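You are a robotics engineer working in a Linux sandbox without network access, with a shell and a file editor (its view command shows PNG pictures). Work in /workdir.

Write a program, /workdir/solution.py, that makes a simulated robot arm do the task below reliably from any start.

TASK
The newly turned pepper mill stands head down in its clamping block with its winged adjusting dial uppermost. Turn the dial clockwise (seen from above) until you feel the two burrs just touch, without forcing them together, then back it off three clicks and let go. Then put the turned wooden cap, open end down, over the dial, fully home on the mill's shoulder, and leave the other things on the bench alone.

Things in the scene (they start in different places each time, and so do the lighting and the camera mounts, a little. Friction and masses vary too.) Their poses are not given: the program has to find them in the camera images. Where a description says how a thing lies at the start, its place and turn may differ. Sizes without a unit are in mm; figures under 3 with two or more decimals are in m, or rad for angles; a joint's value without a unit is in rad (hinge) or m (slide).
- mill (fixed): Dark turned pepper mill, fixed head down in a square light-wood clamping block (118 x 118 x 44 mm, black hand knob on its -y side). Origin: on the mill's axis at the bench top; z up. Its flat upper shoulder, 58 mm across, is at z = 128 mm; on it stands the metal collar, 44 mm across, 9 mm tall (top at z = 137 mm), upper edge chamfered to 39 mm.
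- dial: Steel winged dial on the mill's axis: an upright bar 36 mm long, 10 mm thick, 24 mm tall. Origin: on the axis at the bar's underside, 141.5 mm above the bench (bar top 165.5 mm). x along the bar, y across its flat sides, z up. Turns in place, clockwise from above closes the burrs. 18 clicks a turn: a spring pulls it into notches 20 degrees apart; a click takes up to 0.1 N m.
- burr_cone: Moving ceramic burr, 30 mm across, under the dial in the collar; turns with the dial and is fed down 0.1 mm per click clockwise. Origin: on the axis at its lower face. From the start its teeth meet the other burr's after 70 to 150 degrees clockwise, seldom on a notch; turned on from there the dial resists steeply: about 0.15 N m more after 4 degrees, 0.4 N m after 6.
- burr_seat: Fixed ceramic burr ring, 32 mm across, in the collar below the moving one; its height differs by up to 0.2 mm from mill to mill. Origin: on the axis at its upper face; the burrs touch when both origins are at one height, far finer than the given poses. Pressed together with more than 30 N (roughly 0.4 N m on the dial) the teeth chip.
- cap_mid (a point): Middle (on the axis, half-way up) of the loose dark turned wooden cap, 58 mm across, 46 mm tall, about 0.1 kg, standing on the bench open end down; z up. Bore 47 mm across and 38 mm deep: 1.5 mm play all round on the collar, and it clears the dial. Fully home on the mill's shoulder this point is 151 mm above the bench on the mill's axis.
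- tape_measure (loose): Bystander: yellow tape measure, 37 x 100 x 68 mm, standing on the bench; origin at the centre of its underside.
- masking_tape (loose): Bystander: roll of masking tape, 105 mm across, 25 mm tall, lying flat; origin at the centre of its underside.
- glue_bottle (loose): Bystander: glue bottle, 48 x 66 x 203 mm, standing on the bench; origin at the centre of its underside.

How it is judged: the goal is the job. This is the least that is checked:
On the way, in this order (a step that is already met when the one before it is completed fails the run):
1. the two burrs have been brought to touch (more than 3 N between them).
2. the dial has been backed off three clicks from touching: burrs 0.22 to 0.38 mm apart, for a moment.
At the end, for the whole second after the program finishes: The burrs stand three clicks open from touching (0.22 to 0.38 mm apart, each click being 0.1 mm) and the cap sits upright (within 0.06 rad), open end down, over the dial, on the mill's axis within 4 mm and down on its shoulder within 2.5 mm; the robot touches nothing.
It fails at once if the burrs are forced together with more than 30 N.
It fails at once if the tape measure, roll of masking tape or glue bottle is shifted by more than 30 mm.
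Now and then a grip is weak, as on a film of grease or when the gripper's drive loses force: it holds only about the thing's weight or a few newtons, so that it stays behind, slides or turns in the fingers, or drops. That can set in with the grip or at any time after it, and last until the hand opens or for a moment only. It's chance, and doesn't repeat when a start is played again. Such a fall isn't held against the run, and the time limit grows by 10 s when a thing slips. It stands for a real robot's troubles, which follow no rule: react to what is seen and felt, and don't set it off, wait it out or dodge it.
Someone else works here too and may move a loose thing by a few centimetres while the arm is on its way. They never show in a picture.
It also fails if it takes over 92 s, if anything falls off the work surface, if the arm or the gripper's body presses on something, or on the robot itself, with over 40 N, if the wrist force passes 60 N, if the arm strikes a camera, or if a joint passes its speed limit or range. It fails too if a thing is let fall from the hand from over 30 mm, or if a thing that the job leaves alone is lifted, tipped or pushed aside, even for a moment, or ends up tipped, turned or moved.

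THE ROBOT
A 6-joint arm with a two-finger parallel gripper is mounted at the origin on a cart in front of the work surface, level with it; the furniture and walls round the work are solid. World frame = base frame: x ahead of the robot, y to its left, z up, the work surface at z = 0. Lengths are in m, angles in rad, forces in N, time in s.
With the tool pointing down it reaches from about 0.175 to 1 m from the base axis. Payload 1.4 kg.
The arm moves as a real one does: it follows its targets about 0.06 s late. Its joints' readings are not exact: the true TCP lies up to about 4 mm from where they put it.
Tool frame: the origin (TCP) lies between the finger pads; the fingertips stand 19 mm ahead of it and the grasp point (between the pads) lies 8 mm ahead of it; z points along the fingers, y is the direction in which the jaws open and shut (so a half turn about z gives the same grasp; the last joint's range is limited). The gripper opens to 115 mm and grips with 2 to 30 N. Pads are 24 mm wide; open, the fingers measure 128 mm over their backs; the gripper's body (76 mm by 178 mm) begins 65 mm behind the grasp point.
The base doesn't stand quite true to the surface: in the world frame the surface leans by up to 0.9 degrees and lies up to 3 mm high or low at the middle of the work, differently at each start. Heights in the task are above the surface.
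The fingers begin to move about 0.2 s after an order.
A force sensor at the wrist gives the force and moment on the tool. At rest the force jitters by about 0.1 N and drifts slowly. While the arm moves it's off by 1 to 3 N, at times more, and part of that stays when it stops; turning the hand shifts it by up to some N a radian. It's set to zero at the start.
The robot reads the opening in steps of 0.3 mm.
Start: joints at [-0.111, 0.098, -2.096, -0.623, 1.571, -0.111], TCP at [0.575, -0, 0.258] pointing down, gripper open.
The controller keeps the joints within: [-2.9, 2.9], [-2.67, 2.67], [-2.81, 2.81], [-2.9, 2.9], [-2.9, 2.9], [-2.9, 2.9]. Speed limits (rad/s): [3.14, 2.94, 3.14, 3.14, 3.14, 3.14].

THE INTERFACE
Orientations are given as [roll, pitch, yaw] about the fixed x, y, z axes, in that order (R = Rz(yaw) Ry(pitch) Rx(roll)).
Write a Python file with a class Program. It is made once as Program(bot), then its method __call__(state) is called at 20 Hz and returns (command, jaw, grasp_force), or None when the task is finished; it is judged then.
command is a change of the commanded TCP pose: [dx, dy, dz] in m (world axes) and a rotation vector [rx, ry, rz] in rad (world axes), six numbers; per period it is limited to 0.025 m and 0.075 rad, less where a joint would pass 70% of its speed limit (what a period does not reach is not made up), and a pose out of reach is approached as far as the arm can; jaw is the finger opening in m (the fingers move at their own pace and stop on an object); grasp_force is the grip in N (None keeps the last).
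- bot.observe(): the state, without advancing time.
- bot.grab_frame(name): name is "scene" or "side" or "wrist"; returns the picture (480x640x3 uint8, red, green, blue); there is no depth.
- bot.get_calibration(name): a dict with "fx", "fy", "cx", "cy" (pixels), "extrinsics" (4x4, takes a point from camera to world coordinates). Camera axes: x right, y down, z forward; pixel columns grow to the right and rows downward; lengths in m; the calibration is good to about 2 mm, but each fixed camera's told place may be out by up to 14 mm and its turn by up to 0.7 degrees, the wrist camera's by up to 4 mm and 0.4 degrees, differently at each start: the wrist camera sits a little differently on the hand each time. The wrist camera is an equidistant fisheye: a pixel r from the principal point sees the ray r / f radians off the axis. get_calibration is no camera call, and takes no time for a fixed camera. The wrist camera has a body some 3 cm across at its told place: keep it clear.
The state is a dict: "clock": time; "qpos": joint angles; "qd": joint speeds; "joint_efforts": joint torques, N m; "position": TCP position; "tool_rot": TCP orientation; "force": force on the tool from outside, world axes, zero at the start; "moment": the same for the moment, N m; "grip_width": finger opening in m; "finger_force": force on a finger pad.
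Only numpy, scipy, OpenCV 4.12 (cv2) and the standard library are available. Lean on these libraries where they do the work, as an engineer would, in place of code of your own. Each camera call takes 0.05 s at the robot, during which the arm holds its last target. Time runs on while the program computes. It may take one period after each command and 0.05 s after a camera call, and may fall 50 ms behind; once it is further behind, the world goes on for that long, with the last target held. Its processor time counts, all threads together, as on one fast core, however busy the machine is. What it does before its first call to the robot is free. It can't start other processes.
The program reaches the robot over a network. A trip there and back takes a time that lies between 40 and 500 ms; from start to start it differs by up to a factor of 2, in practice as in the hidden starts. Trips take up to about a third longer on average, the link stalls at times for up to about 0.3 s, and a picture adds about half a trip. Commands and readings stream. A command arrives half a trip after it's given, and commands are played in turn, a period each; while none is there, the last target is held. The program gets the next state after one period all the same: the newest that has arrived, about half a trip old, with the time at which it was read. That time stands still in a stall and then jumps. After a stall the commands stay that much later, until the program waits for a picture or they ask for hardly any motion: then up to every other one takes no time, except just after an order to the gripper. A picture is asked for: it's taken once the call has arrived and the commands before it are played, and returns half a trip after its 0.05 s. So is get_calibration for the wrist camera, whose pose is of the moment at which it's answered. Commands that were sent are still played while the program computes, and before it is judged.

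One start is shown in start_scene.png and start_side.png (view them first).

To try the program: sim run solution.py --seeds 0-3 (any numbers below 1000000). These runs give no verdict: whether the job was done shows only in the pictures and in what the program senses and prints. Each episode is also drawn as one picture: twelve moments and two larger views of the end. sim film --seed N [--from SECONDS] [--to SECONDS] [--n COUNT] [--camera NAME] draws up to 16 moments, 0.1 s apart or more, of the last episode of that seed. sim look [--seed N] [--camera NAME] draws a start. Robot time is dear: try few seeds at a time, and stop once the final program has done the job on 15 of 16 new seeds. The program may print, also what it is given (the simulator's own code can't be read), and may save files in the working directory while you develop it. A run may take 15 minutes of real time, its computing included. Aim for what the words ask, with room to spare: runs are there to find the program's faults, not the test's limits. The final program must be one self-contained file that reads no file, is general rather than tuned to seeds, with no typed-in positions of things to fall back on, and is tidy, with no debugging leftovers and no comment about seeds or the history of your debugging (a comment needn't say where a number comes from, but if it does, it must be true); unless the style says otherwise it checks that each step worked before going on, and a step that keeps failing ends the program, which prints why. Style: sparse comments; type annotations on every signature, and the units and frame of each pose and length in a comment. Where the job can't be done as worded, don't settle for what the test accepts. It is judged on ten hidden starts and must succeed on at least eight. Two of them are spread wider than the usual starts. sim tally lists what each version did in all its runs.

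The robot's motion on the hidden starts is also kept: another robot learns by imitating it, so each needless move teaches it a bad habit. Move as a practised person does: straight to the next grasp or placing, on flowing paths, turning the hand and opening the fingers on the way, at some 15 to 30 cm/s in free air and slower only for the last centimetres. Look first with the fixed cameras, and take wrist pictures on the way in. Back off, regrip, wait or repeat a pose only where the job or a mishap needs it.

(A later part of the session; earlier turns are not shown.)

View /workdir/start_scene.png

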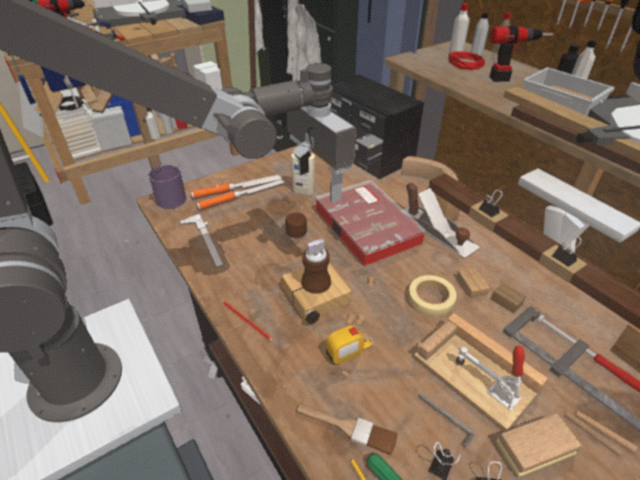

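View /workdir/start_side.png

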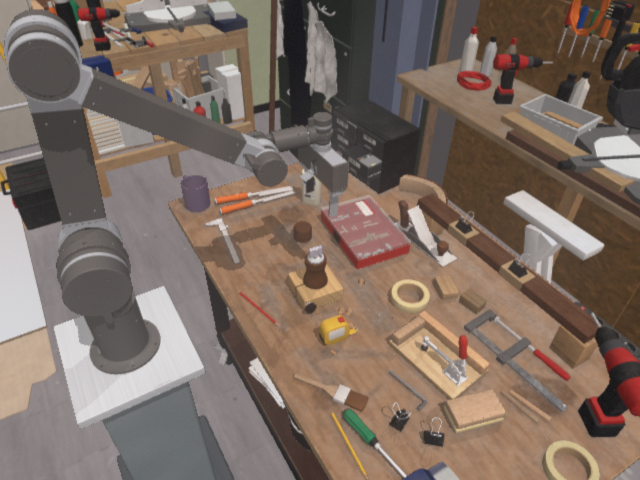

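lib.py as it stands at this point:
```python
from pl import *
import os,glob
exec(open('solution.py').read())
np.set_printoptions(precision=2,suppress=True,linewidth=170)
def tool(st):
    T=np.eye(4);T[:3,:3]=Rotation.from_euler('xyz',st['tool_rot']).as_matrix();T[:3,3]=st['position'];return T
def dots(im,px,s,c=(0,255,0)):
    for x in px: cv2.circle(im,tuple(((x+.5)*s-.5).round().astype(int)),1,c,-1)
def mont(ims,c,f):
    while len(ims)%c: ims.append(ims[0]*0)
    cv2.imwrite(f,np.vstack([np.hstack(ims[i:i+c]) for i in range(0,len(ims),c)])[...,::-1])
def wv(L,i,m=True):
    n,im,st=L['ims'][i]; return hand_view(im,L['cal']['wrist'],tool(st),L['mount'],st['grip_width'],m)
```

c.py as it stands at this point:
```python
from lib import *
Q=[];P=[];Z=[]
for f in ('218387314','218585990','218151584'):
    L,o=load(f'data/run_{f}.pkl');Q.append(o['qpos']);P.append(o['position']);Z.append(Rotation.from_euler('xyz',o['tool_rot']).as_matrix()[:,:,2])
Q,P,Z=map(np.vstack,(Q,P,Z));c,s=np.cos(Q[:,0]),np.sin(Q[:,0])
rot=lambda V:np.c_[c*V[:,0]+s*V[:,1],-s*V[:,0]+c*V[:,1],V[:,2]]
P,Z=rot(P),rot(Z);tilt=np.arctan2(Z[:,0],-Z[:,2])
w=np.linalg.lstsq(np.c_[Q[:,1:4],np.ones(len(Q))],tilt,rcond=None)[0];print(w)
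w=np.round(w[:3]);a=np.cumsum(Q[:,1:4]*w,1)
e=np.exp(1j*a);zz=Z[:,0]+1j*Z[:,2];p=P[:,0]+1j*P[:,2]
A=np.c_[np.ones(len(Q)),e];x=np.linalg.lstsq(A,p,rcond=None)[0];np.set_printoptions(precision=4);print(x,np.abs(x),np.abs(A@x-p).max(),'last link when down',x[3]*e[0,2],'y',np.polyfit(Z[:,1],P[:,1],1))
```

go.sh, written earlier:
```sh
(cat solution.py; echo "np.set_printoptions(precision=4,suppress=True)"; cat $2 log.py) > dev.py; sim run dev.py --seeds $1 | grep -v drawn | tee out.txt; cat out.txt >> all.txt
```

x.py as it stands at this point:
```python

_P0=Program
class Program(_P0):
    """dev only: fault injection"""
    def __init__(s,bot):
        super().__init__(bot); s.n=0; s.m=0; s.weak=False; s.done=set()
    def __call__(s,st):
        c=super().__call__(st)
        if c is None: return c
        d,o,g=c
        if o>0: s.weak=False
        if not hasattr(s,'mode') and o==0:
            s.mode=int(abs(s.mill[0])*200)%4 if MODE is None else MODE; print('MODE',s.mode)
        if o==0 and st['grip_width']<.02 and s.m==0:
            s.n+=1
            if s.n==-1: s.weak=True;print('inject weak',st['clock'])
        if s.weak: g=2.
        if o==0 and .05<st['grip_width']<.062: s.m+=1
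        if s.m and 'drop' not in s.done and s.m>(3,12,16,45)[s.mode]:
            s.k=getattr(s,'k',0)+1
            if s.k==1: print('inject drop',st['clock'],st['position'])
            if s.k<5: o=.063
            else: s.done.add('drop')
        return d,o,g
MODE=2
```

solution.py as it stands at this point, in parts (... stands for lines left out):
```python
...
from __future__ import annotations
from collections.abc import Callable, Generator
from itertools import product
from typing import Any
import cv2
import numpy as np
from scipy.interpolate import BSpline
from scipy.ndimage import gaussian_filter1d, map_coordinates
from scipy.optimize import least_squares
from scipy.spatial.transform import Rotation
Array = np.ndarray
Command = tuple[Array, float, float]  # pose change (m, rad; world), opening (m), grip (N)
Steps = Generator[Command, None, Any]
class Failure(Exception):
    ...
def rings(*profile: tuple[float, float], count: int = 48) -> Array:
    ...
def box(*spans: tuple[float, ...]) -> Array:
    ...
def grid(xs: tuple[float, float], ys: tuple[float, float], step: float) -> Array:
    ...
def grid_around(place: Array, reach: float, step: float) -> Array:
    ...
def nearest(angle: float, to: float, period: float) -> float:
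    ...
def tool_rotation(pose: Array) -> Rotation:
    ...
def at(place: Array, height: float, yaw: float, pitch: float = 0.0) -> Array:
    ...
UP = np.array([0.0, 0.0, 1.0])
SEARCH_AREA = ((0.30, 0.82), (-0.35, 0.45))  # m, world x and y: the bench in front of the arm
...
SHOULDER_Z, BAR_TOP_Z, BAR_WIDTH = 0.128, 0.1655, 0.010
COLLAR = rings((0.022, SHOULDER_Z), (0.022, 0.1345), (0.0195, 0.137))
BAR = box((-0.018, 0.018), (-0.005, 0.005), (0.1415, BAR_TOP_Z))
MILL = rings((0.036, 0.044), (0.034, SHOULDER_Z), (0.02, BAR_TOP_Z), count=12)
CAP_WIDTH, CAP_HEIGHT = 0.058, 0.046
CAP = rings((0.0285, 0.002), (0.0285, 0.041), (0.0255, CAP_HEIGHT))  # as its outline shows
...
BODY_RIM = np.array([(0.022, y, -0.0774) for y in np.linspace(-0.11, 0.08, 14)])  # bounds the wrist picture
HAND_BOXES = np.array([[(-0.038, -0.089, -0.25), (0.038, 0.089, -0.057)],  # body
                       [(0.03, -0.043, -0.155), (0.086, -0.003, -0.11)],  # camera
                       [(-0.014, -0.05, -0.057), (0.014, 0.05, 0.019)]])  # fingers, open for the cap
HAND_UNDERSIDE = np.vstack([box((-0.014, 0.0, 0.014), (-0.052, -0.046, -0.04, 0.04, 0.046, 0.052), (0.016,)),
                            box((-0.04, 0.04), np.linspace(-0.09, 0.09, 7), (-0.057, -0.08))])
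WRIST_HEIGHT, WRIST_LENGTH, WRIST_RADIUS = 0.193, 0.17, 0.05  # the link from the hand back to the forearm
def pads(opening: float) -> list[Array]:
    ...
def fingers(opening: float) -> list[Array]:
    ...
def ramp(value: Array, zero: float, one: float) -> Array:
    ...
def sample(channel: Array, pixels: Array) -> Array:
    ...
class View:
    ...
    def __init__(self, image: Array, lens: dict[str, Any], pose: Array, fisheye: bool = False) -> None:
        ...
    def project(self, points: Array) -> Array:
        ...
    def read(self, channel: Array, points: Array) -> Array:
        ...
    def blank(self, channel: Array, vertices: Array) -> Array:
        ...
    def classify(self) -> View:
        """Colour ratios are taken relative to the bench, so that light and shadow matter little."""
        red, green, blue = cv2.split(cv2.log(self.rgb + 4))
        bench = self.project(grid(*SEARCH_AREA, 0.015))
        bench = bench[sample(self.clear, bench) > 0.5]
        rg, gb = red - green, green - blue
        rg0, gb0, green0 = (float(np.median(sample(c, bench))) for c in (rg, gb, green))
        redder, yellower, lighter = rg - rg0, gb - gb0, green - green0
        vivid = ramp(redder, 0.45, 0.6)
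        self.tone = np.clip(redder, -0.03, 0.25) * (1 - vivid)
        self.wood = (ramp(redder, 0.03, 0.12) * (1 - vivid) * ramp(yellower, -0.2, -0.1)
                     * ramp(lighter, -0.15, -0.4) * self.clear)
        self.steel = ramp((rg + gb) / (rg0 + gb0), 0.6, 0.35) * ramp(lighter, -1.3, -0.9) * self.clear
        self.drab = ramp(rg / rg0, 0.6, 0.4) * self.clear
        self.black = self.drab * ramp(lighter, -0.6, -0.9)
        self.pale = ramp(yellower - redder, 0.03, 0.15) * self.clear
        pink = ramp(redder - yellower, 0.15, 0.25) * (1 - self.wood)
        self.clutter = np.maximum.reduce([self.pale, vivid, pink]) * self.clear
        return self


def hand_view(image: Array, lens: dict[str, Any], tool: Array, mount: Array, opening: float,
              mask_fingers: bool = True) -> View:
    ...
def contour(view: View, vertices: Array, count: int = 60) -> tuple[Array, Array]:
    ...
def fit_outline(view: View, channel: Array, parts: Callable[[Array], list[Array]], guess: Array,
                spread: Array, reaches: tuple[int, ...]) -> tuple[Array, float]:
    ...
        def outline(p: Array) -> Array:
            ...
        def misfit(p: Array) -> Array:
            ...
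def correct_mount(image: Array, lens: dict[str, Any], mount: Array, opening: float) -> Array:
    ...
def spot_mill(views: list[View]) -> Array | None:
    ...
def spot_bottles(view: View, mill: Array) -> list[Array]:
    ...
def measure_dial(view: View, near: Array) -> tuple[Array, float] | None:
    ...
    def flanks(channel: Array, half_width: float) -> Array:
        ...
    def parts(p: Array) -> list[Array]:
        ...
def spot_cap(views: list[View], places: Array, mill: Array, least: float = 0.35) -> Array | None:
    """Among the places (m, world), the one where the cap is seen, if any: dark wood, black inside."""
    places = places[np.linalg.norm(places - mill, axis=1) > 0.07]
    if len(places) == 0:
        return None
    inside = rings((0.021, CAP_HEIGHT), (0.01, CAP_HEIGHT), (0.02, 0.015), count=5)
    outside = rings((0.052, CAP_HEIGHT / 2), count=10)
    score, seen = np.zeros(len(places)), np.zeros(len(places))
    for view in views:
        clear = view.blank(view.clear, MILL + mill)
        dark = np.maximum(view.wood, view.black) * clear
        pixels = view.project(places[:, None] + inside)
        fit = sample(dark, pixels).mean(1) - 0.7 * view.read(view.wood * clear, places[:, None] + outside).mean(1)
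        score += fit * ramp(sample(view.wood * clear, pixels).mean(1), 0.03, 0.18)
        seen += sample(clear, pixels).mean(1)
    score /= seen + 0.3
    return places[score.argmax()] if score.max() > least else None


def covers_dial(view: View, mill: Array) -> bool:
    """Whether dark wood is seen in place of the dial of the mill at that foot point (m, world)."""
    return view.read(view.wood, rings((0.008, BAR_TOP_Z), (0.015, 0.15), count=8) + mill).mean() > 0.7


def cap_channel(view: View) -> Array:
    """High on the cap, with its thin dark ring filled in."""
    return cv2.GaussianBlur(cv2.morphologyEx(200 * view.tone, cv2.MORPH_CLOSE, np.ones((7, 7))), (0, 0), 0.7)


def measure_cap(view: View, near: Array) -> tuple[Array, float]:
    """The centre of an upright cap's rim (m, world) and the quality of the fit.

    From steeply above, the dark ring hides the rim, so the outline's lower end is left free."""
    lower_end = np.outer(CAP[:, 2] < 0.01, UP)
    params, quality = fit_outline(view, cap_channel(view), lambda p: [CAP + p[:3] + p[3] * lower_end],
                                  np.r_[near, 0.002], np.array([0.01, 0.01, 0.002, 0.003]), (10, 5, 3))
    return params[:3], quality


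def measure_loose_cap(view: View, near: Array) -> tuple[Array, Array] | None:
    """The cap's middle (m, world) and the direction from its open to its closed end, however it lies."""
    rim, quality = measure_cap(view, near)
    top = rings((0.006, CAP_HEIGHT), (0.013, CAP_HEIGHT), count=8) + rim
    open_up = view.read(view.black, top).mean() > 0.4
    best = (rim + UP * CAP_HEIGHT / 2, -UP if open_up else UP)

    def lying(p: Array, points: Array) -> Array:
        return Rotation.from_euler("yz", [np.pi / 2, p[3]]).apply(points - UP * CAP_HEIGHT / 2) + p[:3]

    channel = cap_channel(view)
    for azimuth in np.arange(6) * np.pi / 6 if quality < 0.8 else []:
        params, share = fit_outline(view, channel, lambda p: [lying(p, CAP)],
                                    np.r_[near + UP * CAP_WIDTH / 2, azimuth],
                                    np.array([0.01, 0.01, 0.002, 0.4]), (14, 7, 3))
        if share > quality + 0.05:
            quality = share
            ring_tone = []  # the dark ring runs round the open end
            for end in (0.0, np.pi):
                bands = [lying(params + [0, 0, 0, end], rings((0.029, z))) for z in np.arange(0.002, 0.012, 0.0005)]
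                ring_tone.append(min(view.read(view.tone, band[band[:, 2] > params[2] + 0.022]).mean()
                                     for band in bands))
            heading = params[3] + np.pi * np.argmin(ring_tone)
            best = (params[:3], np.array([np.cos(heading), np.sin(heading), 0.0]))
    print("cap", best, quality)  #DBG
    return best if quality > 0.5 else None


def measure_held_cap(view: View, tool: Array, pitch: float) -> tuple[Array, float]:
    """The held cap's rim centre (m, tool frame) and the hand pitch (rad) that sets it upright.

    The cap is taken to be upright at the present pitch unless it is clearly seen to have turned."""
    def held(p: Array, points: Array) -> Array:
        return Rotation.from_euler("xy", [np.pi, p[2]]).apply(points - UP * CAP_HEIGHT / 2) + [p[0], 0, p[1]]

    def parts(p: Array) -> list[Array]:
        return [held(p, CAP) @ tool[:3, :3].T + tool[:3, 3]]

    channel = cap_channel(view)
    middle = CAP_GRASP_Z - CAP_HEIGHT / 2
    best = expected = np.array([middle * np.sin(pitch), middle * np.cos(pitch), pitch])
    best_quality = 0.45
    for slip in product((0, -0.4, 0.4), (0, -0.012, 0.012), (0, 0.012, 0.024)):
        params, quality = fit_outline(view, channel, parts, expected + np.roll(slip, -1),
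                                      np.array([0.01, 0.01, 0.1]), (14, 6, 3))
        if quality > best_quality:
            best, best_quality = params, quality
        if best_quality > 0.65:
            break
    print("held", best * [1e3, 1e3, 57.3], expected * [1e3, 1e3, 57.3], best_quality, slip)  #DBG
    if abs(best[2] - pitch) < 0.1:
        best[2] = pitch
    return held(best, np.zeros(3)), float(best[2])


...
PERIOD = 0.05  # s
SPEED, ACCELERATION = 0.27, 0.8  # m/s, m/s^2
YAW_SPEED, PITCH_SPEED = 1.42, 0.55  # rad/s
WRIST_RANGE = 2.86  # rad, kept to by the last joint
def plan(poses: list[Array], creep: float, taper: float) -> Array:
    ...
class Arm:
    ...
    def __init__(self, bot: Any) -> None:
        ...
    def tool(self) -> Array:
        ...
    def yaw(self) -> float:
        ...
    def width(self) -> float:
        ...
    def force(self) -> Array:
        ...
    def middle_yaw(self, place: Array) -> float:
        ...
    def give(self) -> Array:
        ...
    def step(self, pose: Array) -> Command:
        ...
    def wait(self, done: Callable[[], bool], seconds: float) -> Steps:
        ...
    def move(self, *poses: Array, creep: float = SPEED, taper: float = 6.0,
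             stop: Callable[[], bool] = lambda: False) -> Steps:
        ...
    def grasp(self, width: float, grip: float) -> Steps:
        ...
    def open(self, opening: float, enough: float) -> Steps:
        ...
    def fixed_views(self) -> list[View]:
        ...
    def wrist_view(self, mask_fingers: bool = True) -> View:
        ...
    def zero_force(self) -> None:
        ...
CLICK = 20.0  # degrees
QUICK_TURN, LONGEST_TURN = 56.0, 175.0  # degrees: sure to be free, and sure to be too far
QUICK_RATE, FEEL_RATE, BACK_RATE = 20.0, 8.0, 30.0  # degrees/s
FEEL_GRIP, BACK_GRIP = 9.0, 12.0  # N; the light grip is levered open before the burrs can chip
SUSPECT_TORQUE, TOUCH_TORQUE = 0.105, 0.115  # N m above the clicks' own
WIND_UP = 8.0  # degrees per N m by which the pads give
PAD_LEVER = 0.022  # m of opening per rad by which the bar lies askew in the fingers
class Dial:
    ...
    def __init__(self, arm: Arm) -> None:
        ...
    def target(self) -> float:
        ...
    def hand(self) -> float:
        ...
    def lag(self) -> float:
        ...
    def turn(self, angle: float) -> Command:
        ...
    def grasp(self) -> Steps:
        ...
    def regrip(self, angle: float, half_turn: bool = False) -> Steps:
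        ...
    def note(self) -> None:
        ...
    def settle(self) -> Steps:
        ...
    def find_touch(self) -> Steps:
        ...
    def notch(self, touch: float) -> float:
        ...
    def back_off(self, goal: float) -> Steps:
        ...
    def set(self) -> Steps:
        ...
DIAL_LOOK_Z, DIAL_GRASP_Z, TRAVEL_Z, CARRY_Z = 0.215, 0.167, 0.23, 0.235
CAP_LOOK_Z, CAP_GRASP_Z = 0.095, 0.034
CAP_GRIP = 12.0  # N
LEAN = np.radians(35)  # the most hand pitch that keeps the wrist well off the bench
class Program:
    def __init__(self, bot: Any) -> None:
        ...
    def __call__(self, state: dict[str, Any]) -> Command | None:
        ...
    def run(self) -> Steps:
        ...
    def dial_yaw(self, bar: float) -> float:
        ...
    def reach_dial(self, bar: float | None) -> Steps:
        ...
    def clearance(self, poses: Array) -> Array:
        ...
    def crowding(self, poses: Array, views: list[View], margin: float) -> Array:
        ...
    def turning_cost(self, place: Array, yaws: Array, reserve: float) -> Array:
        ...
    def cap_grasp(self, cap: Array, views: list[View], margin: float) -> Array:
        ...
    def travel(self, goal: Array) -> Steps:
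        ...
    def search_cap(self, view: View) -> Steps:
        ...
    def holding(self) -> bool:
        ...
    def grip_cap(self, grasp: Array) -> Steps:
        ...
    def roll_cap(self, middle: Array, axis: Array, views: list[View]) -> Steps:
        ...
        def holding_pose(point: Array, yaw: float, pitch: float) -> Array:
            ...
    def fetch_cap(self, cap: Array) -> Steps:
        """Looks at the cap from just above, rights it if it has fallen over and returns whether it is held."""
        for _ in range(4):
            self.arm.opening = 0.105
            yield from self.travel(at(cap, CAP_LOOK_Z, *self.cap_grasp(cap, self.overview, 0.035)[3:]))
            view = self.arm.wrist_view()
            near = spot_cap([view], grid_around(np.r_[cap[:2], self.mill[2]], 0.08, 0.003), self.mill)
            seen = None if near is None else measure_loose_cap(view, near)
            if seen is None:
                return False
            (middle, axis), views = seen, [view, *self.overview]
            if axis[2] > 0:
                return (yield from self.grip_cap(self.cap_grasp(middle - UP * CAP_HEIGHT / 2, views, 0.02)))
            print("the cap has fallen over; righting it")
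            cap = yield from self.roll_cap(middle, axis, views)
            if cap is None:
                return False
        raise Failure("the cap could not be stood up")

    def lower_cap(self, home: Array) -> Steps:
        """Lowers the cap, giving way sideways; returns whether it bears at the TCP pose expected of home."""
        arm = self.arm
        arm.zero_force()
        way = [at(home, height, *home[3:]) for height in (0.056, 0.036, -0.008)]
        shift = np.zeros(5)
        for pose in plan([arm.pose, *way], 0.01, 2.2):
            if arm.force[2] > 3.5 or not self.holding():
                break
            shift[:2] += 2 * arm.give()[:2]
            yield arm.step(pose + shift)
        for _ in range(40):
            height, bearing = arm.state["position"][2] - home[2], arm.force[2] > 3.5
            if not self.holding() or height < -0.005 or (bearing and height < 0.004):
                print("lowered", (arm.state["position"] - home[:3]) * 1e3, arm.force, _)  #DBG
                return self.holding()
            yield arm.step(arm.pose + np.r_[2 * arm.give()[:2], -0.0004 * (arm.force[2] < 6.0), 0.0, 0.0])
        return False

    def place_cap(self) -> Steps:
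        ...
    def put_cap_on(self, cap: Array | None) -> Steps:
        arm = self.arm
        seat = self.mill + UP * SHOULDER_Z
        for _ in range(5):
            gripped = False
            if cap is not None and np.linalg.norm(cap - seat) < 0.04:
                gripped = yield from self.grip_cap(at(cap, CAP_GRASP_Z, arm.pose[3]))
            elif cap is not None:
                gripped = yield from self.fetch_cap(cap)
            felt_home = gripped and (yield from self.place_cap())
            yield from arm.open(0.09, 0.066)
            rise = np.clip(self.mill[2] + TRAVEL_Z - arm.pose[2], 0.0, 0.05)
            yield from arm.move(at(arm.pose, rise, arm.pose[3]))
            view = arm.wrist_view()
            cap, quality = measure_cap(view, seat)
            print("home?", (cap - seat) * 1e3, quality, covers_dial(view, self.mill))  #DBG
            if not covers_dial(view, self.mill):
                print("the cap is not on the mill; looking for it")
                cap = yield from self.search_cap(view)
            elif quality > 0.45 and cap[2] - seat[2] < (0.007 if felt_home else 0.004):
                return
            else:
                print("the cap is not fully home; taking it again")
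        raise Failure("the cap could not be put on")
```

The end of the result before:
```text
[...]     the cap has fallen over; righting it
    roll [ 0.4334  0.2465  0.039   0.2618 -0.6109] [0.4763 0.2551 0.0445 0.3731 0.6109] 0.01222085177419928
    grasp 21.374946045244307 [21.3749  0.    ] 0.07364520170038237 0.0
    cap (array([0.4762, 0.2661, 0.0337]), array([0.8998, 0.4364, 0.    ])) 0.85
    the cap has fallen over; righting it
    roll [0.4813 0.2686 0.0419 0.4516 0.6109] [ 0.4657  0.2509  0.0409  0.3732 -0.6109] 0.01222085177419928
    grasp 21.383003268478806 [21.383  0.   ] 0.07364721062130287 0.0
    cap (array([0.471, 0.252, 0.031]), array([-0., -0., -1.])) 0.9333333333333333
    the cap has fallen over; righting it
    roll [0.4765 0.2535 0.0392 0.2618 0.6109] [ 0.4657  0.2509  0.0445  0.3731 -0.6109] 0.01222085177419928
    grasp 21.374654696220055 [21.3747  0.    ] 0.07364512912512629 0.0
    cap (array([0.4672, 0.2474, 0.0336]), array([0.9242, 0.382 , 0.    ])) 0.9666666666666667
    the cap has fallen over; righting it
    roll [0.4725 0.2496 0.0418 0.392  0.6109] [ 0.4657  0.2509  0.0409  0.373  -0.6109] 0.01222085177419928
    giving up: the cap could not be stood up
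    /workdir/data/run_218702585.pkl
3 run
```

```bash
cd /workdir; cat > c.py <<'E'
from lib import *
ims=[]
for f in ('218701838','218702585','218701823'):
    L,o=load(f'data/run_{f}.pkl');I=[i for i,x in enumerate(L['ims']) if i>4 and x[0]=='wrist' and x[2]['position'][2]<.11][:4];print(I)
    for i in I:
        v=wv(L,i);c=(slice(120,360),slice(235,475))
        ims+=[(255*(L['ims'][i][1][c]/255)**.6).astype(np.uint8),(np.dstack([np.clip(v.tone*4,0,1),v.black,v.wood])[c]*255).astype(np.uint8)]
mont(ims,8,'m1.png')
E
python c.py
```

View /workdir/m1.png

```text
[8, 9, 10, 11]
[7, 8, 9, 10]
[9, 14, 22, 27]
```

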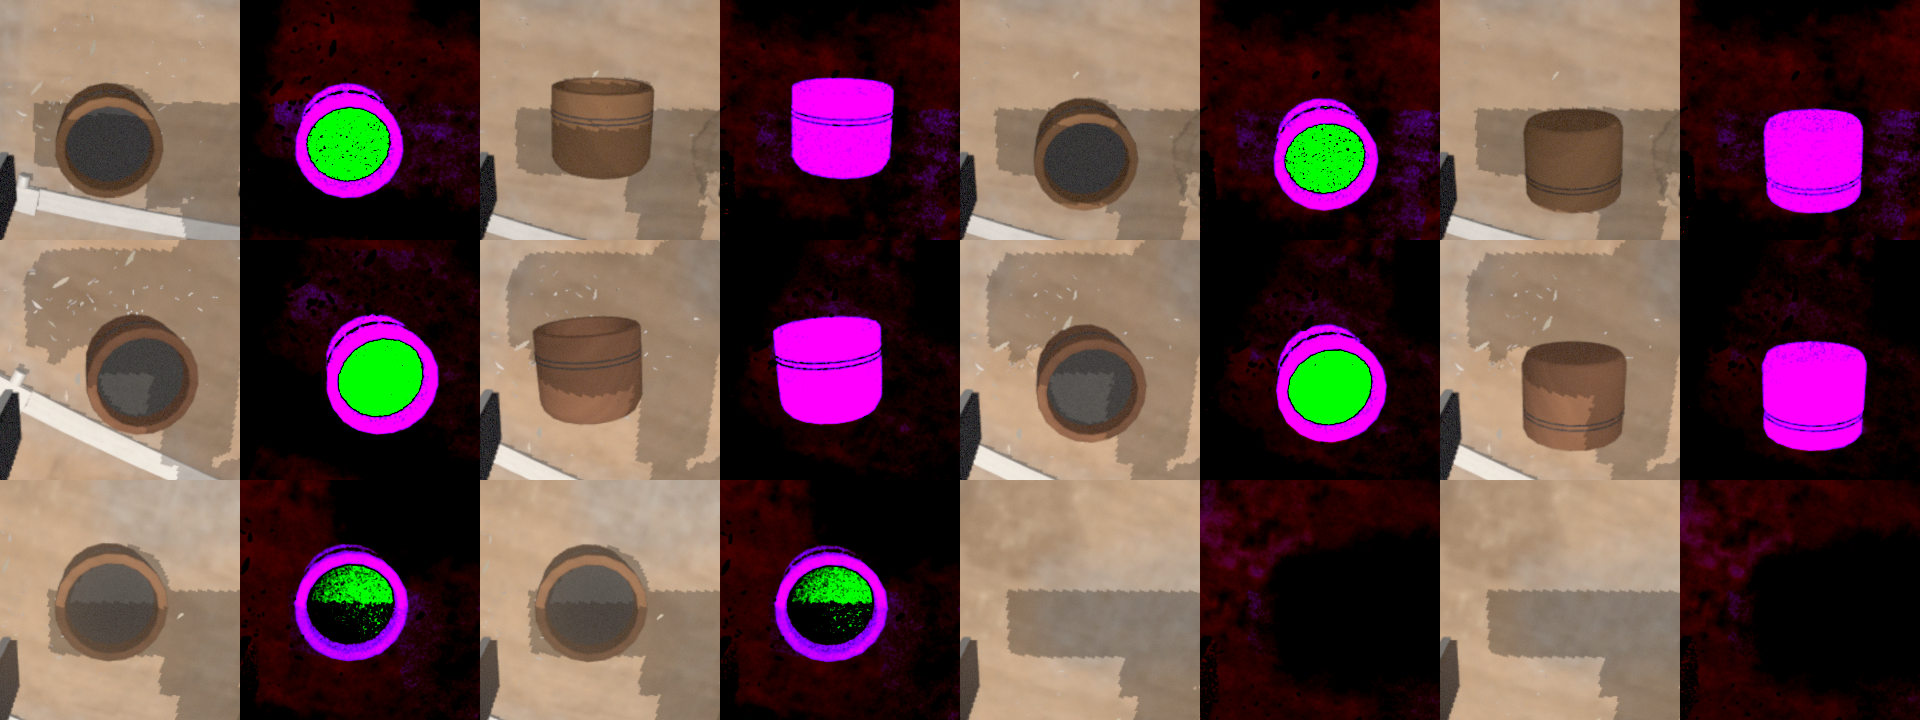

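```bash
cd /workdir; python - <<'E'
s=open('solution.py').read()
def rep(a,b):
    global s
    assert s.count(a)==1,a
    s=s.replace(a,b)
def between(a,b,new):
    global s
    i=s.index(a);j=s.index(b,i) if b else len(s)
    s=s[:i]+new+s[j:]
rep('''        self.black = self.drab * ramp(lighter, -0.6, -0.9)
''','')
rep("self.tone = np.clip(redder, -0.03, 0.25) * (1 - vivid)","self.tone = redder * (1 - vivid)")
rep("200 * view.tone,","200 * np.clip(view.tone, -0.03, 0.25),")
between('''def cap_channel''',"def measure_cap",'''def cap_channel(view: View) -> Array:
    """High on the cap, with its dark grooves filled in."""
    tone = 200 * np.clip(view.tone, -0.03, 0.25)
    return cv2.GaussianBlur(cv2.morphologyEx(tone, cv2.MORPH_CLOSE, np.ones((7, 7))), (0, 0), 0.7)


''')
rep("if any: dark wood, black inside.","if any.")
between("        dark = np.maximum(view.wood, view.black)","        seen +=",'''        wood = view.wood * clear
        borders, _ = cv2.findContours((wood > 0.4).astype(np.uint8), cv2.RETR_EXTERNAL, cv2.CHAIN_APPROX_SIMPLE)
        bore = cv2.erode(cv2.drawContours(np.zeros_like(wood), borders, -1, 1.0, cv2.FILLED), np.ones((5, 5)))
        wood = np.maximum(wood, bore * clear)  # an upturned cap shows only as a ring
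        pixels = view.project(places[:, None] + inside)
        score += sample(wood, pixels).mean(1) - 0.7 * view.read(wood, places[:, None] + outside).mean(1)
''')
rep("view.read(view.black, top).mean() > 0.4","view.read(view.wood, top).mean() < 0.4")
rep("ring_tone = []  # the dark ring runs round the open end","ring_tone = []  # two dark grooves run round the cap nearer its open end")
rep("np.arange(0.002, 0.012, 0.0005)","np.arange(0.007, 0.019, 0.0005)")
rep("the dark ring hides the rim","the dark grooves hide the rim")
rep("        for _ in range(4):\n            self.arm.opening = 0.105","        for _ in range(5):\n            self.arm.opening = 0.105")
rep("            heading = params[3]","            print(ring_tone)  #DBG\n            heading = params[3]")
open('solution.py','w').write(s)
E
cat > c.py <<'E'
from lib import *
for f in ('218701838','218702585','218701823','218387314','218387061'):
    L,o=load(f'data/run_{f}.pkl');mill=measure_dial(wv(L,3),L['ims'][3][2]['position']*[1,1,0])[0]
    for i,x in enumerate(L['ims'][:16]):
        if i>4 and x[0]=='wrist' and x[2]['grip_width']>.07:
            v=wv(L,i);c=spot_cap([v],grid(*SEARCH_AREA,.004)+UP*mill[2],mill,.6);print(f,i,x[2]['position'],c)
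            if c is not None and x[2]['position'][2]<.11: measure_loose_cap(v,c)
for f in sorted(glob.glob('data/run_21788*')+glob.glob('data/run_2179*')+glob.glob('data/run_2181*')+glob.glob('data/run_2182*')):
    L,o=load(f)
    F=[View(L['ims'][i][1],L['cal'][n],L['cal'][n]['extrinsics']).classify() for i,n in enumerate(('scene','side'))]
    m=spot_mill(F);v=wv(L,2);print(spot_cap(F+[v],grid(*SEARCH_AREA,.009),m),spot_cap(F,grid(*SEARCH_AREA,.009),m),end=' ')
    mill=measure_dial(wv(L,3),m)[0];v=wv(L,4)
    c=spot_cap([v],grid_around(np.r_[L['ims'][4][2]['position'][:2],mill[2]],.08,.003),mill)
    measure_loose_cap(v,c) if c is not None else print(None)
E
python c.py
```

```text
218701838 6 [ 0.45 -0.02  0.24] None
218701838 7 [0.4  0.11 0.3 ] [0.44 0.25 0.  ]
218701838 8 [0.45 0.25 0.09] [0.45 0.26 0.  ]
cap (array([0.45, 0.26, 0.02]), array([-0., -0., -1.])) 1.0
218701838 9 [0.46 0.15 0.1 ] [0.48 0.16 0.  ]
[np.float32(0.2520603), np.float32(0.10405055)]
cap (array([0.47, 0.15, 0.03]), array([-0.98, -0.18,  0.  ])) 0.8666666666666667
218701838 10 [0.46 0.15 0.1 ] [0.46 0.15 0.  ]
cap (array([0.45, 0.15, 0.02]), array([-0., -0., -1.])) 0.9666666666666667
218701838 11 [0.46 0.15 0.1 ] [0.45 0.15 0.  ]
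[np.float32(0.12882686), np.float32(0.2498681)]
cap (array([0.45, 0.14, 0.03]), array([0.97, 0.23, 0.  ])) 1.0
218702585 5 [0.45 0.06 0.24] None
218702585 6 [0.41 0.25 0.3 ] [0.44 0.25 0.  ]
218702585 7 [0.43 0.25 0.09] [0.44 0.24 0.  ]
cap (array([0.44, 0.25, 0.03]), array([-0., -0., -1.])) 0.9833333333333333
218702585 8 [0.47 0.25 0.1 ] [0.47 0.26 0.  ]
[np.float32(0.27670342), np.float32(0.10732173)]
[np.float32(0.28164867), np.float32(0.074696854)]
cap (array([0.48, 0.27, 0.03]), array([-0.9 , -0.44,  0.  ])) 0.8666666666666667
218702585 9 [0.47 0.25 0.1 ] [0.47 0.25 0.  ]
cap (array([0.47, 0.25, 0.03]), array([-0., -0., -1.])) 0.9333333333333333
218702585 10 [0.47 0.25 0.1 ] [0.47 0.25 0.  ]
[np.float32(0.10178292), np.float32(0.27507642)]
cap (array([0.47, 0.25, 0.03]), array([0.92, 0.38, 0.  ])) 0.9833333333333333
218701823 5 [0.47 0.04 0.23] None
218701823 6 [0.52 0.24 0.3 ] [ 0.5   0.21 -0.  ]
218701823 9 [0.49 0.2  0.09] [ 0.5  0.2 -0. ]
cap (array([0.5 , 0.21, 0.03]), array([-0., -0., -1.])) 0.9
218701823 10 [0.49 0.2  0.15] [ 0.5   0.21 -0.  ]
218701823 11 [0.52 0.24 0.3 ] [ 0.5   0.21 -0.  ]
218701823 14 [0.49 0.2  0.09] [ 0.5  0.2 -0. ]
cap (array([0.5 , 0.21, 0.02]), array([-0., -0., -1.])) 0.9166666666666666
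218387314 5 [0.46 0.05 0.24] [0.62 0.19 0.  ]
218387314 8 [0.59 0.17 0.1 ] [0.62 0.19 0.  ]
cap (array([0.63, 0.19, 0.03]), array([-0., -0., -1.])) 0.9333333333333333
218387314 12 [0.45 0.01 0.21] None
218387314 15 [0.52 0.21 0.1 ] None
218387061 5 [ 0.45 -0.01  0.24] None
[0.55 0.25 0.  ] [0.54 0.24 0.  ] cap (array([0.56, 0.26, 0.02]), array([0., 0., 1.])) 0.9166666666666666
[0.53 0.24 0.  ] [0.53 0.24 0.  ] cap (array([0.51, 0.27, 0.02]), array([0., 0., 1.])) 0.9166666666666666
[0.59 0.29 0.  ] [0.59 0.28 0.  ] cap (array([0.6 , 0.29, 0.02]), array([0., 0., 1.])) 0.9
[0.63 0.3  0.  ] [0.62 0.29 0.  ] cap (array([0.66, 0.32, 0.03]), array([0., 0., 1.])) 0.9259259259259259
[0.51 0.25 0.  ] [0.51 0.25 0.  ] cap (array([0.49, 0.25, 0.03]), array([0., 0., 1.])) 0.9333333333333333
[0.49 0.11 0.  ] [0.49 0.11 0.  ] cap (array([0.49, 0.11, 0.02]), array([0., 0., 1.])) 0.9
[0.44 0.15 0.  ] [0.44 0.15 0.  ] cap (array([0.45, 0.16, 0.02]), array([0., 0., 1.])) 0.8333333333333334
[0.48 0.32 0.  ] [0.47 0.29 0.  ] cap (array([0.45, 0.33, 0.02]), array([0., 0., 1.])) 0.85
[0.59 0.29 0.  ] [0.59 0.28 0.  ] cap (array([0.6 , 0.29, 0.02]), array([0., 0., 1.])) 0.8666666666666667
[0.63 0.3  0.  ] [0.62 0.29 0.  ] cap (array([0.66, 0.32, 0.02]), array([0., 0., 1.])) 0.9166666666666666
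[0.47 0.24 0.  ] [0.47 0.24 0.  ] cap (array([0.47, 0.25, 0.02]), array([0., 0., 1.])) 0.9666666666666667
[0.54 0.11 0.  ] [0.53 0.11 0.  ] cap (array([0.55, 0.14, 0.02]), array([0., 0., 1.])) 0.9166666666666666
[0.45 0.24 0.  ] [0.44 0.23 0.  ] cap (array([0.45, 0.24, 0.02]), array([0., 0., 1.])) 0.9333333333333333
[0.46 0.15 0.  ] [0.46 0.15 0.  ] cap (array([0.49, 0.17, 0.02]), array([0., 0., 1.])) 0.8333333333333334
[0.6  0.28 0.  ] [0.6  0.28 0.  ] cap (array([0.6 , 0.29, 0.02]), array([0., 0., 1.])) 0.8666666666666667
[0.48 0.28 0.  ] [0.47 0.26 0.  ] None
```

```bash
cd /workdir; sed -i 's/if s.n==-1/if s.n==-2/' x.py; bash go.sh 37-40 x.py | grep -v -E "grasp|start|first|closer|stop at"
```

```text
seed 37: ran (34.46 s, 0.17 s of it while the program computed)
  peaks (forces smoothed over 0.04 s; joint_speed as a share of its limit): {'wrist_N': 27.3, 'joint_speed': 0.34}
  printed:
    MODE 2
    burrs touch at 110.7 degrees; backing off 53.9 to the notch at 56.8
    cap (array([0.4567, 0.1229, 0.0201]), array([0., 0., 1.])) 0.9666666666666667
    inject drop 20.6167 [0.4561 0.1124 0.128 ]
    the cap slipped from the fingers
    home? [-0.6656 -0.1435 -0.8798] 0.15 False
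    the cap is not on the mill; looking for it
    cap (array([0.5384, 0.2954, 0.0188]), array([0., 0., 1.])) 0.8833333333333333
    held [-1.7696 10.6292 -1.7952] [ 0. 11.  0.] 0.7833333333333333 (0, 0, 0)
    lowered [0.1727 0.4321 1.6744] [-5.9141  4.4381  4.1851] 7
    home? [-2.1886  0.8279 -1.8889] 0.6666666666666666 True
    done: dial set and cap home
    /workdir/data/run_218819439.pkl
seed 38: ran (56.09 s, 0.58 s of it while the program computed)
  peaks (forces smoothed over 0.04 s; joint_speed as a share of its limit): {'wrist_N': 24.06, 'joint_speed': 0.45}; upsets: ['cap was moved 34 mm at 2.3 s']
  printed:
    MODE 2
    burrs touch at 112.4 degrees; backing off 53.9 to the notch at 58.5
    cap (array([0.5782, 0.218 , 0.0212]), array([0., 0., 1.])) 0.8166666666666667
    inject drop 21.7083 [0.5683 0.2007 0.1424]
    the cap slipped from the fingers
    home? [ 0.413  -0.1605 -0.3509] 0.35 False
    the cap is not on the mill; looking for it
    [np.float32(0.17723468), np.float32(0.19367175)]
    cap (array([0.5644, 0.2899, 0.0288]), array([0.9769, 0.2138, 0.    ])) 0.6333333333333333
    the cap has fallen over; righting it
    roll [0.5644 0.2899 0.0388 0.2155 0.    ] [ 0.499   0.244   0.0381  0.3394 -0.    ] 0.8000480392747009
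    home? [0. 0. 0.] 0.0 False
    the cap is not on the mill; looking for it
    [np.float32(0.18032026), np.float32(0.17656322)]
    [np.float32(0.19984737), np.float32(0.066974096)]
    cap (array([0.5646, 0.2907, 0.0306]), array([ 0.2233, -0.9747,  0.    ])) 0.8833333333333333
    the cap has fallen over; righting it
    roll [ 0.5646  0.2907  0.0406 -1.3456  0.    ] [ 0.499   0.224   0.0381  0.3048 -0.    ] 0.8246677301479022
    [np.float32(0.09560029), np.float32(0.20515099)]
    cap (array([0.5031, 0.2252, 0.0252]), array([0.9583, 0.2857, 0.    ])) 0.9833333333333333
    the cap has fallen over; righting it
    roll [0.5086 0.2268 0.0334 0.2897 0.6109] [ 0.4936  0.2421  0.0388  0.3395 -0.6109] 0.8000480392747009
    cap (array([0.4962, 0.2427, 0.0192]), array([0., 0., 1.])) 0.8333333333333334
    held [ 0.0885  9.2722 -1.7012] [ 0. 11.  0.] 0.7166666666666667 (0, 0, 0)
    lowered [0.4893 0.1588 1.6004] [-14.888    3.1668  16.043 ] 0
    home? [-1.2693 -0.2556 -0.403 ] 0.8333333333333334 True
    done: dial set and cap home
    /workdir/data/run_218819405.pkl
seed 39: ran (48.31 s, 0.37 s of it while the program computed)
  peaks (forces smoothed over 0.04 s; joint_speed as a share of its limit): {'wrist_N': 27.26, 'joint_speed': 0.36}
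  printed:
    MODE 2
    burrs touch at 95.2 degrees; backing off 54.2 to the notch at 41.0
    cap (array([0.4589, 0.2615, 0.0261]), array([0., 0., 1.])) 0.9333333333333333
    inject drop 18.8333 [0.4591 0.2407 0.1464]
    the cap slipped from the fingers
    home? [ 0.8701 -0.3826  0.0158] 0.11666666666666667 False
    the cap is not on the mill; looking for it
    cap (array([0.4387, 0.2398, 0.0307]), array([-0., -0., -1.])) 0.9833333333333333
    the cap has fallen over; righting it
    roll [0.4442 0.2413 0.0389 0.2618 0.6109] [ 0.4657  0.2509  0.0445  0.373  -0.6109] 0.01222085177419928
    [np.float32(0.11099902), np.float32(0.27366042)]
    cap (array([0.462 , 0.2606, 0.0335]), array([0.9608, 0.2771, 0.    ])) 0.9166666666666666
    the cap has fallen over; righting it
    roll [0.4675 0.2622 0.0417 0.2808 0.6109] [ 0.4657  0.2509  0.0409  0.373  -0.6109] 0.01222085177419928
    cap (array([0.4723, 0.2531, 0.0264]), array([0., 0., 1.])) 0.9
    held [-0.076   9.8017 -0.9017] [ 0. 11.  0.] 0.7833333333333333 (0, 0, 0)
    lowered [0.7626 0.0374 1.5244] [-8.5532 -0.7966 10.7491] 0
    home? [ 0.0674 -0.6778  0.8115] 0.7333333333333333 True
    done: dial set and cap home
    /workdir/data/run_218819465.pkl
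seed 40: ran (52.83 s, 0.48 s of it while the program computed)
  peaks (forces smoothed over 0.04 s; joint_speed as a share of its limit): {'wrist_N': 22.77, 'joint_speed': 0.39}
  printed:
    MODE 2
    burrs touch at 143.2 degrees; backing off 62.2 to the notch at 81.0
    cap (array([0.6116, 0.1563, 0.0206]), array([0., 0., 1.])) 0.9
    inject drop 24.5083 [0.5982 0.1449 0.152 ]
    the cap slipped from the fingers
    home? [ 1.6427 -1.293  -0.0273] 0.18333333333333332 False
    the cap is not on the mill; looking for it
    [np.float32(0.16371912), np.float32(0.20584346)]
    [np.float32(0.20396996), np.float32(0.066490605)]
    cap (array([0.6535, 0.2237, 0.0296]), array([-0.2351, -0.972 ,  0.    ])) 0.8833333333333333
    the cap has fallen over; righting it
    roll [0.6535 0.2237 0.0396 1.3335 0.    ] [ 0.515   0.234   0.042   0.3345 -0.    ] 2.330325707700534
    [np.float32(0.20599231), np.float32(0.071509905)]
    cap (array([0.5148, 0.2342, 0.0266]), array([-0.9469, -0.3216,  0.    ])) 0.8666666666666667
    the cap has fallen over; righting it
    roll [ 0.5094  0.2324  0.0348  0.3274 -0.6109] [0.5205 0.2358 0.0427 0.3132 0.6109] 1.9833292968288643
    cap (array([0.5219, 0.236 , 0.0222]), array([0., 0., 1.])) 0.9833333333333333
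    held [-0.0185  8.5644 -2.2277] [ 0. 11.  0.] 0.7758620689655172 (0, 0, 0)
    lowered [ 0.9042 -0.0312  1.0136] [-3.4198 -0.2235  5.7237] 0
    home? [-0.277  -0.46   -0.7779] 0.75 True
    done: dial set and cap home
    /workdir/data/run_218820207.pkl
4 run
```

```bash
cd /workdir; python - <<'E'
s=open('solution.py').read()
def rep(a,b):
    global s
    assert s.count(a)==1,a
    s=s.replace(a,b)
def between(a,b,new):
    global s
    i=s.index(a);j=s.index(b,i) if b else len(s)
    s=s[:i]+new+s[j:]
between("    rim, quality = measure_cap(view, near)\n    top","def measure_held_cap",'''    rim, quality = measure_cap(view, near)
    open_up = view.read(view.wood, rings((0.006, CAP_HEIGHT), (0.013, CAP_HEIGHT), count=8) + rim).mean() < 0.4
    standing = (rim + UP * CAP_HEIGHT / 2, -UP if open_up else UP)
    if quality > 0.8:
        return standing

    def lying(p: Array, points: Array) -> Array:
        return Rotation.from_euler("yz", [np.pi / 2, p[3]]).apply(points - UP * CAP_HEIGHT / 2) + p[:3]

    channel = cap_channel(view)
    pose, share = np.r_[near + UP * CAP_WIDTH / 2, 0.0], 0.0
    for azimuth in np.arange(10) * np.pi / 5:
        fit = fit_outline(view, channel, lambda p: [lying(p, CAP)], np.r_[pose[:2], near[2] + CAP_WIDTH / 2, azimuth],
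                          np.array([0.01, 0.01, 0.002, 0.4]), (14, 7, 3))
        pose, share = max((pose, share), fit, key=lambda f: f[1])
    if share < max(quality + 0.05, 0.6):
        return standing if quality > 0.5 else None

    def groove_tone(heading: float) -> float:
        """Two dark grooves run round the cap nearer its open end."""
        bands = [lying(np.r_[pose[:3], heading], rings((CAP_WIDTH / 2, z))) for z in np.arange(0.007, 0.019, 0.0005)]
        return min(view.read(view.tone, band[band[:, 2] > pose[2] + 0.022]).mean() for band in bands)

    closed_end = min(pose[3], pose[3] + np.pi, key=groove_tone)
    return pose[:3], np.array([np.cos(closed_end), np.sin(closed_end), 0.0])


''')
rep("            if arm.force[2] > 3.5 or not self.holding():","            if arm.force[2] > (3.5 if pose[2] < home[2] + 0.01 else 8.0) or not self.holding():")
open('solution.py','w').write(s)
E
cat > c.py <<'E'
from lib import *
for f in ('218701838','218702585','218819405','218820207'):
    L,o=load(f'data/run_{f}.pkl');mill=measure_dial(wv(L,3),L['ims'][3][2]['position']*[1,1,0])[0]
    for i,x in enumerate(L['ims']):
        if i>3 and x[0]=='wrist' and x[2]['grip_width']>.07 and x[2]['position'][2]<.11:
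            v=wv(L,i);c=spot_cap([v],grid_around(np.r_[x[2]['position'][:2],mill[2]],.08,.003),mill);print(f,i,c is not None and measure_loose_cap(v,c))
E
python c.py
cat > x.py <<'E'

WRIST_RANGE=1.75
Program.dial_yaw=lambda s,bar: nearest(bar,0,np.pi)
_P0=Program
class Program(_P0):
    n=0;weak=False
    def __call__(s,st):
        c=super().__call__(st)
        if c is None: return c
        d,o,g=c
        if o>0: s.weak=False
        if o==0 and st['grip_width']<.02 and d[5]>.01:
            s.n+=1
            if s.n==12: s.weak=True;print('inject weak',st['clock'])
        return d,o,(2. if s.weak else g)
_s=Dial.set
def _set(s):
    yield from _s(s)
    yield from s.arm.open(.07,.066)
    r=measure_dial(s.arm.wrist_view(),s.arm.pose[:3]*[1,1,0]);print('seen dial angle',np.degrees(nearest(s.first_yaw-r[1],1,np.pi)))
    raise Failure('test over')
Dial.set=_set
E
bash go.sh 41-42 x.py
```

```text
218701838 4 (array([0.46, 0.12, 0.02]), array([0., 0., 1.]))
218701838 8 (array([0.45, 0.26, 0.02]), array([-0., -0., -1.]))
218701838 9 (array([0.47, 0.15, 0.03]), array([-0.98, -0.18,  0.  ]))
218701838 10 (array([0.45, 0.15, 0.02]), array([-0., -0., -1.]))
218701838 11 (array([0.45, 0.14, 0.03]), array([0.97, 0.23, 0.  ]))
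218702585 4 (array([0.46, 0.26, 0.03]), array([0., 0., 1.]))
218702585 7 (array([0.44, 0.25, 0.03]), array([-0., -0., -1.]))
218702585 8 (array([0.48, 0.27, 0.03]), array([-0.9 , -0.44,  0.  ]))
218702585 9 (array([0.47, 0.25, 0.03]), array([-0., -0., -1.]))
218702585 10 (array([0.47, 0.25, 0.03]), array([0.92, 0.38, 0.  ]))
218819405 4 (array([0.58, 0.22, 0.02]), array([0., 0., 1.]))
218819405 6 (array([0.56, 0.29, 0.03]), array([ 0.25, -0.97,  0.  ]))
218819405 7 (array([0.56, 0.29, 0.03]), array([ 0.21, -0.98,  0.  ]))
218819405 8 (array([0.56, 0.29, 0.03]), array([ 0.22, -0.98,  0.  ]))
218819405 9 (array([0.5 , 0.23, 0.03]), array([0.96, 0.29, 0.  ]))
218819405 10 (array([0.5 , 0.24, 0.02]), array([0., 0., 1.]))
218820207 4 (array([0.61, 0.16, 0.02]), array([0., 0., 1.]))
218820207 6 (array([0.65, 0.23, 0.03]), array([-0.24, -0.97,  0.  ]))
218820207 7 (array([0.52, 0.23, 0.03]), array([-0.95, -0.32,  0.  ]))
218820207 8 (array([0.52, 0.24, 0.02]), array([0., 0., 1.]))
seed 41: ran (20.59 s, 0.14 s of it while the program computed)
  peaks (forces smoothed over 0.04 s; joint_speed as a share of its limit): {'wrist_N': 18.97, 'joint_speed': 0.26}; upsets: ['cap was moved 15 mm at 1.3 s']
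  printed:
    start [ 0.5529 -0.0605  0.0035] [0.543 0.145 0.   ] [array([0.74 , 0.258, 0.   ])]
    first [ 0.5529 -0.0605  0.0035] 0.21206077241130092
    closer (array([ 0.5529, -0.0613,  0.0031]), 0.20567124042040028)
    stop at 116.3 lag 0.0 extra 0.189 torque 0.215
    burrs touch at 110.8 degrees; backing off 52.0 to the notch at 58.8
    inject weak 14.425
    regripping the dial at 96 degrees
    seen dial angle 58.267520541069324
    giving up: test over
    /workdir/data/run_218928893.pkl
seed 42: ran (30.18 s, 0.17 s of it while the program computed)
  peaks (forces smoothed over 0.04 s; joint_speed as a share of its limit): {'wrist_N': 11.62, 'joint_speed': 0.44}
  printed:
    start [0.428  0.0506 0.    ] [0.597 0.289 0.   ] [array([0.764, 0.258, 0.   ])]
    first [0.428  0.0506 0.    ] None
    closer (array([0.423 , 0.0481, 0.0027]), 0.4205510108328766)
    stop at 126.7 lag 0.0 extra -0.005 torque 0.092
    regripping the dial at 127 degrees
    stop at 148.6 lag 0.0 extra 0.167 torque 0.243
    burrs touch at 143.0 degrees; backing off 63.5 to the notch at 79.5
    inject weak 23.275
    regripping the dial at 134 degrees
    seen dial angle 79.30843296593004
    giving up: test over
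    /workdir/data/run_218928982.pkl
2 run
```

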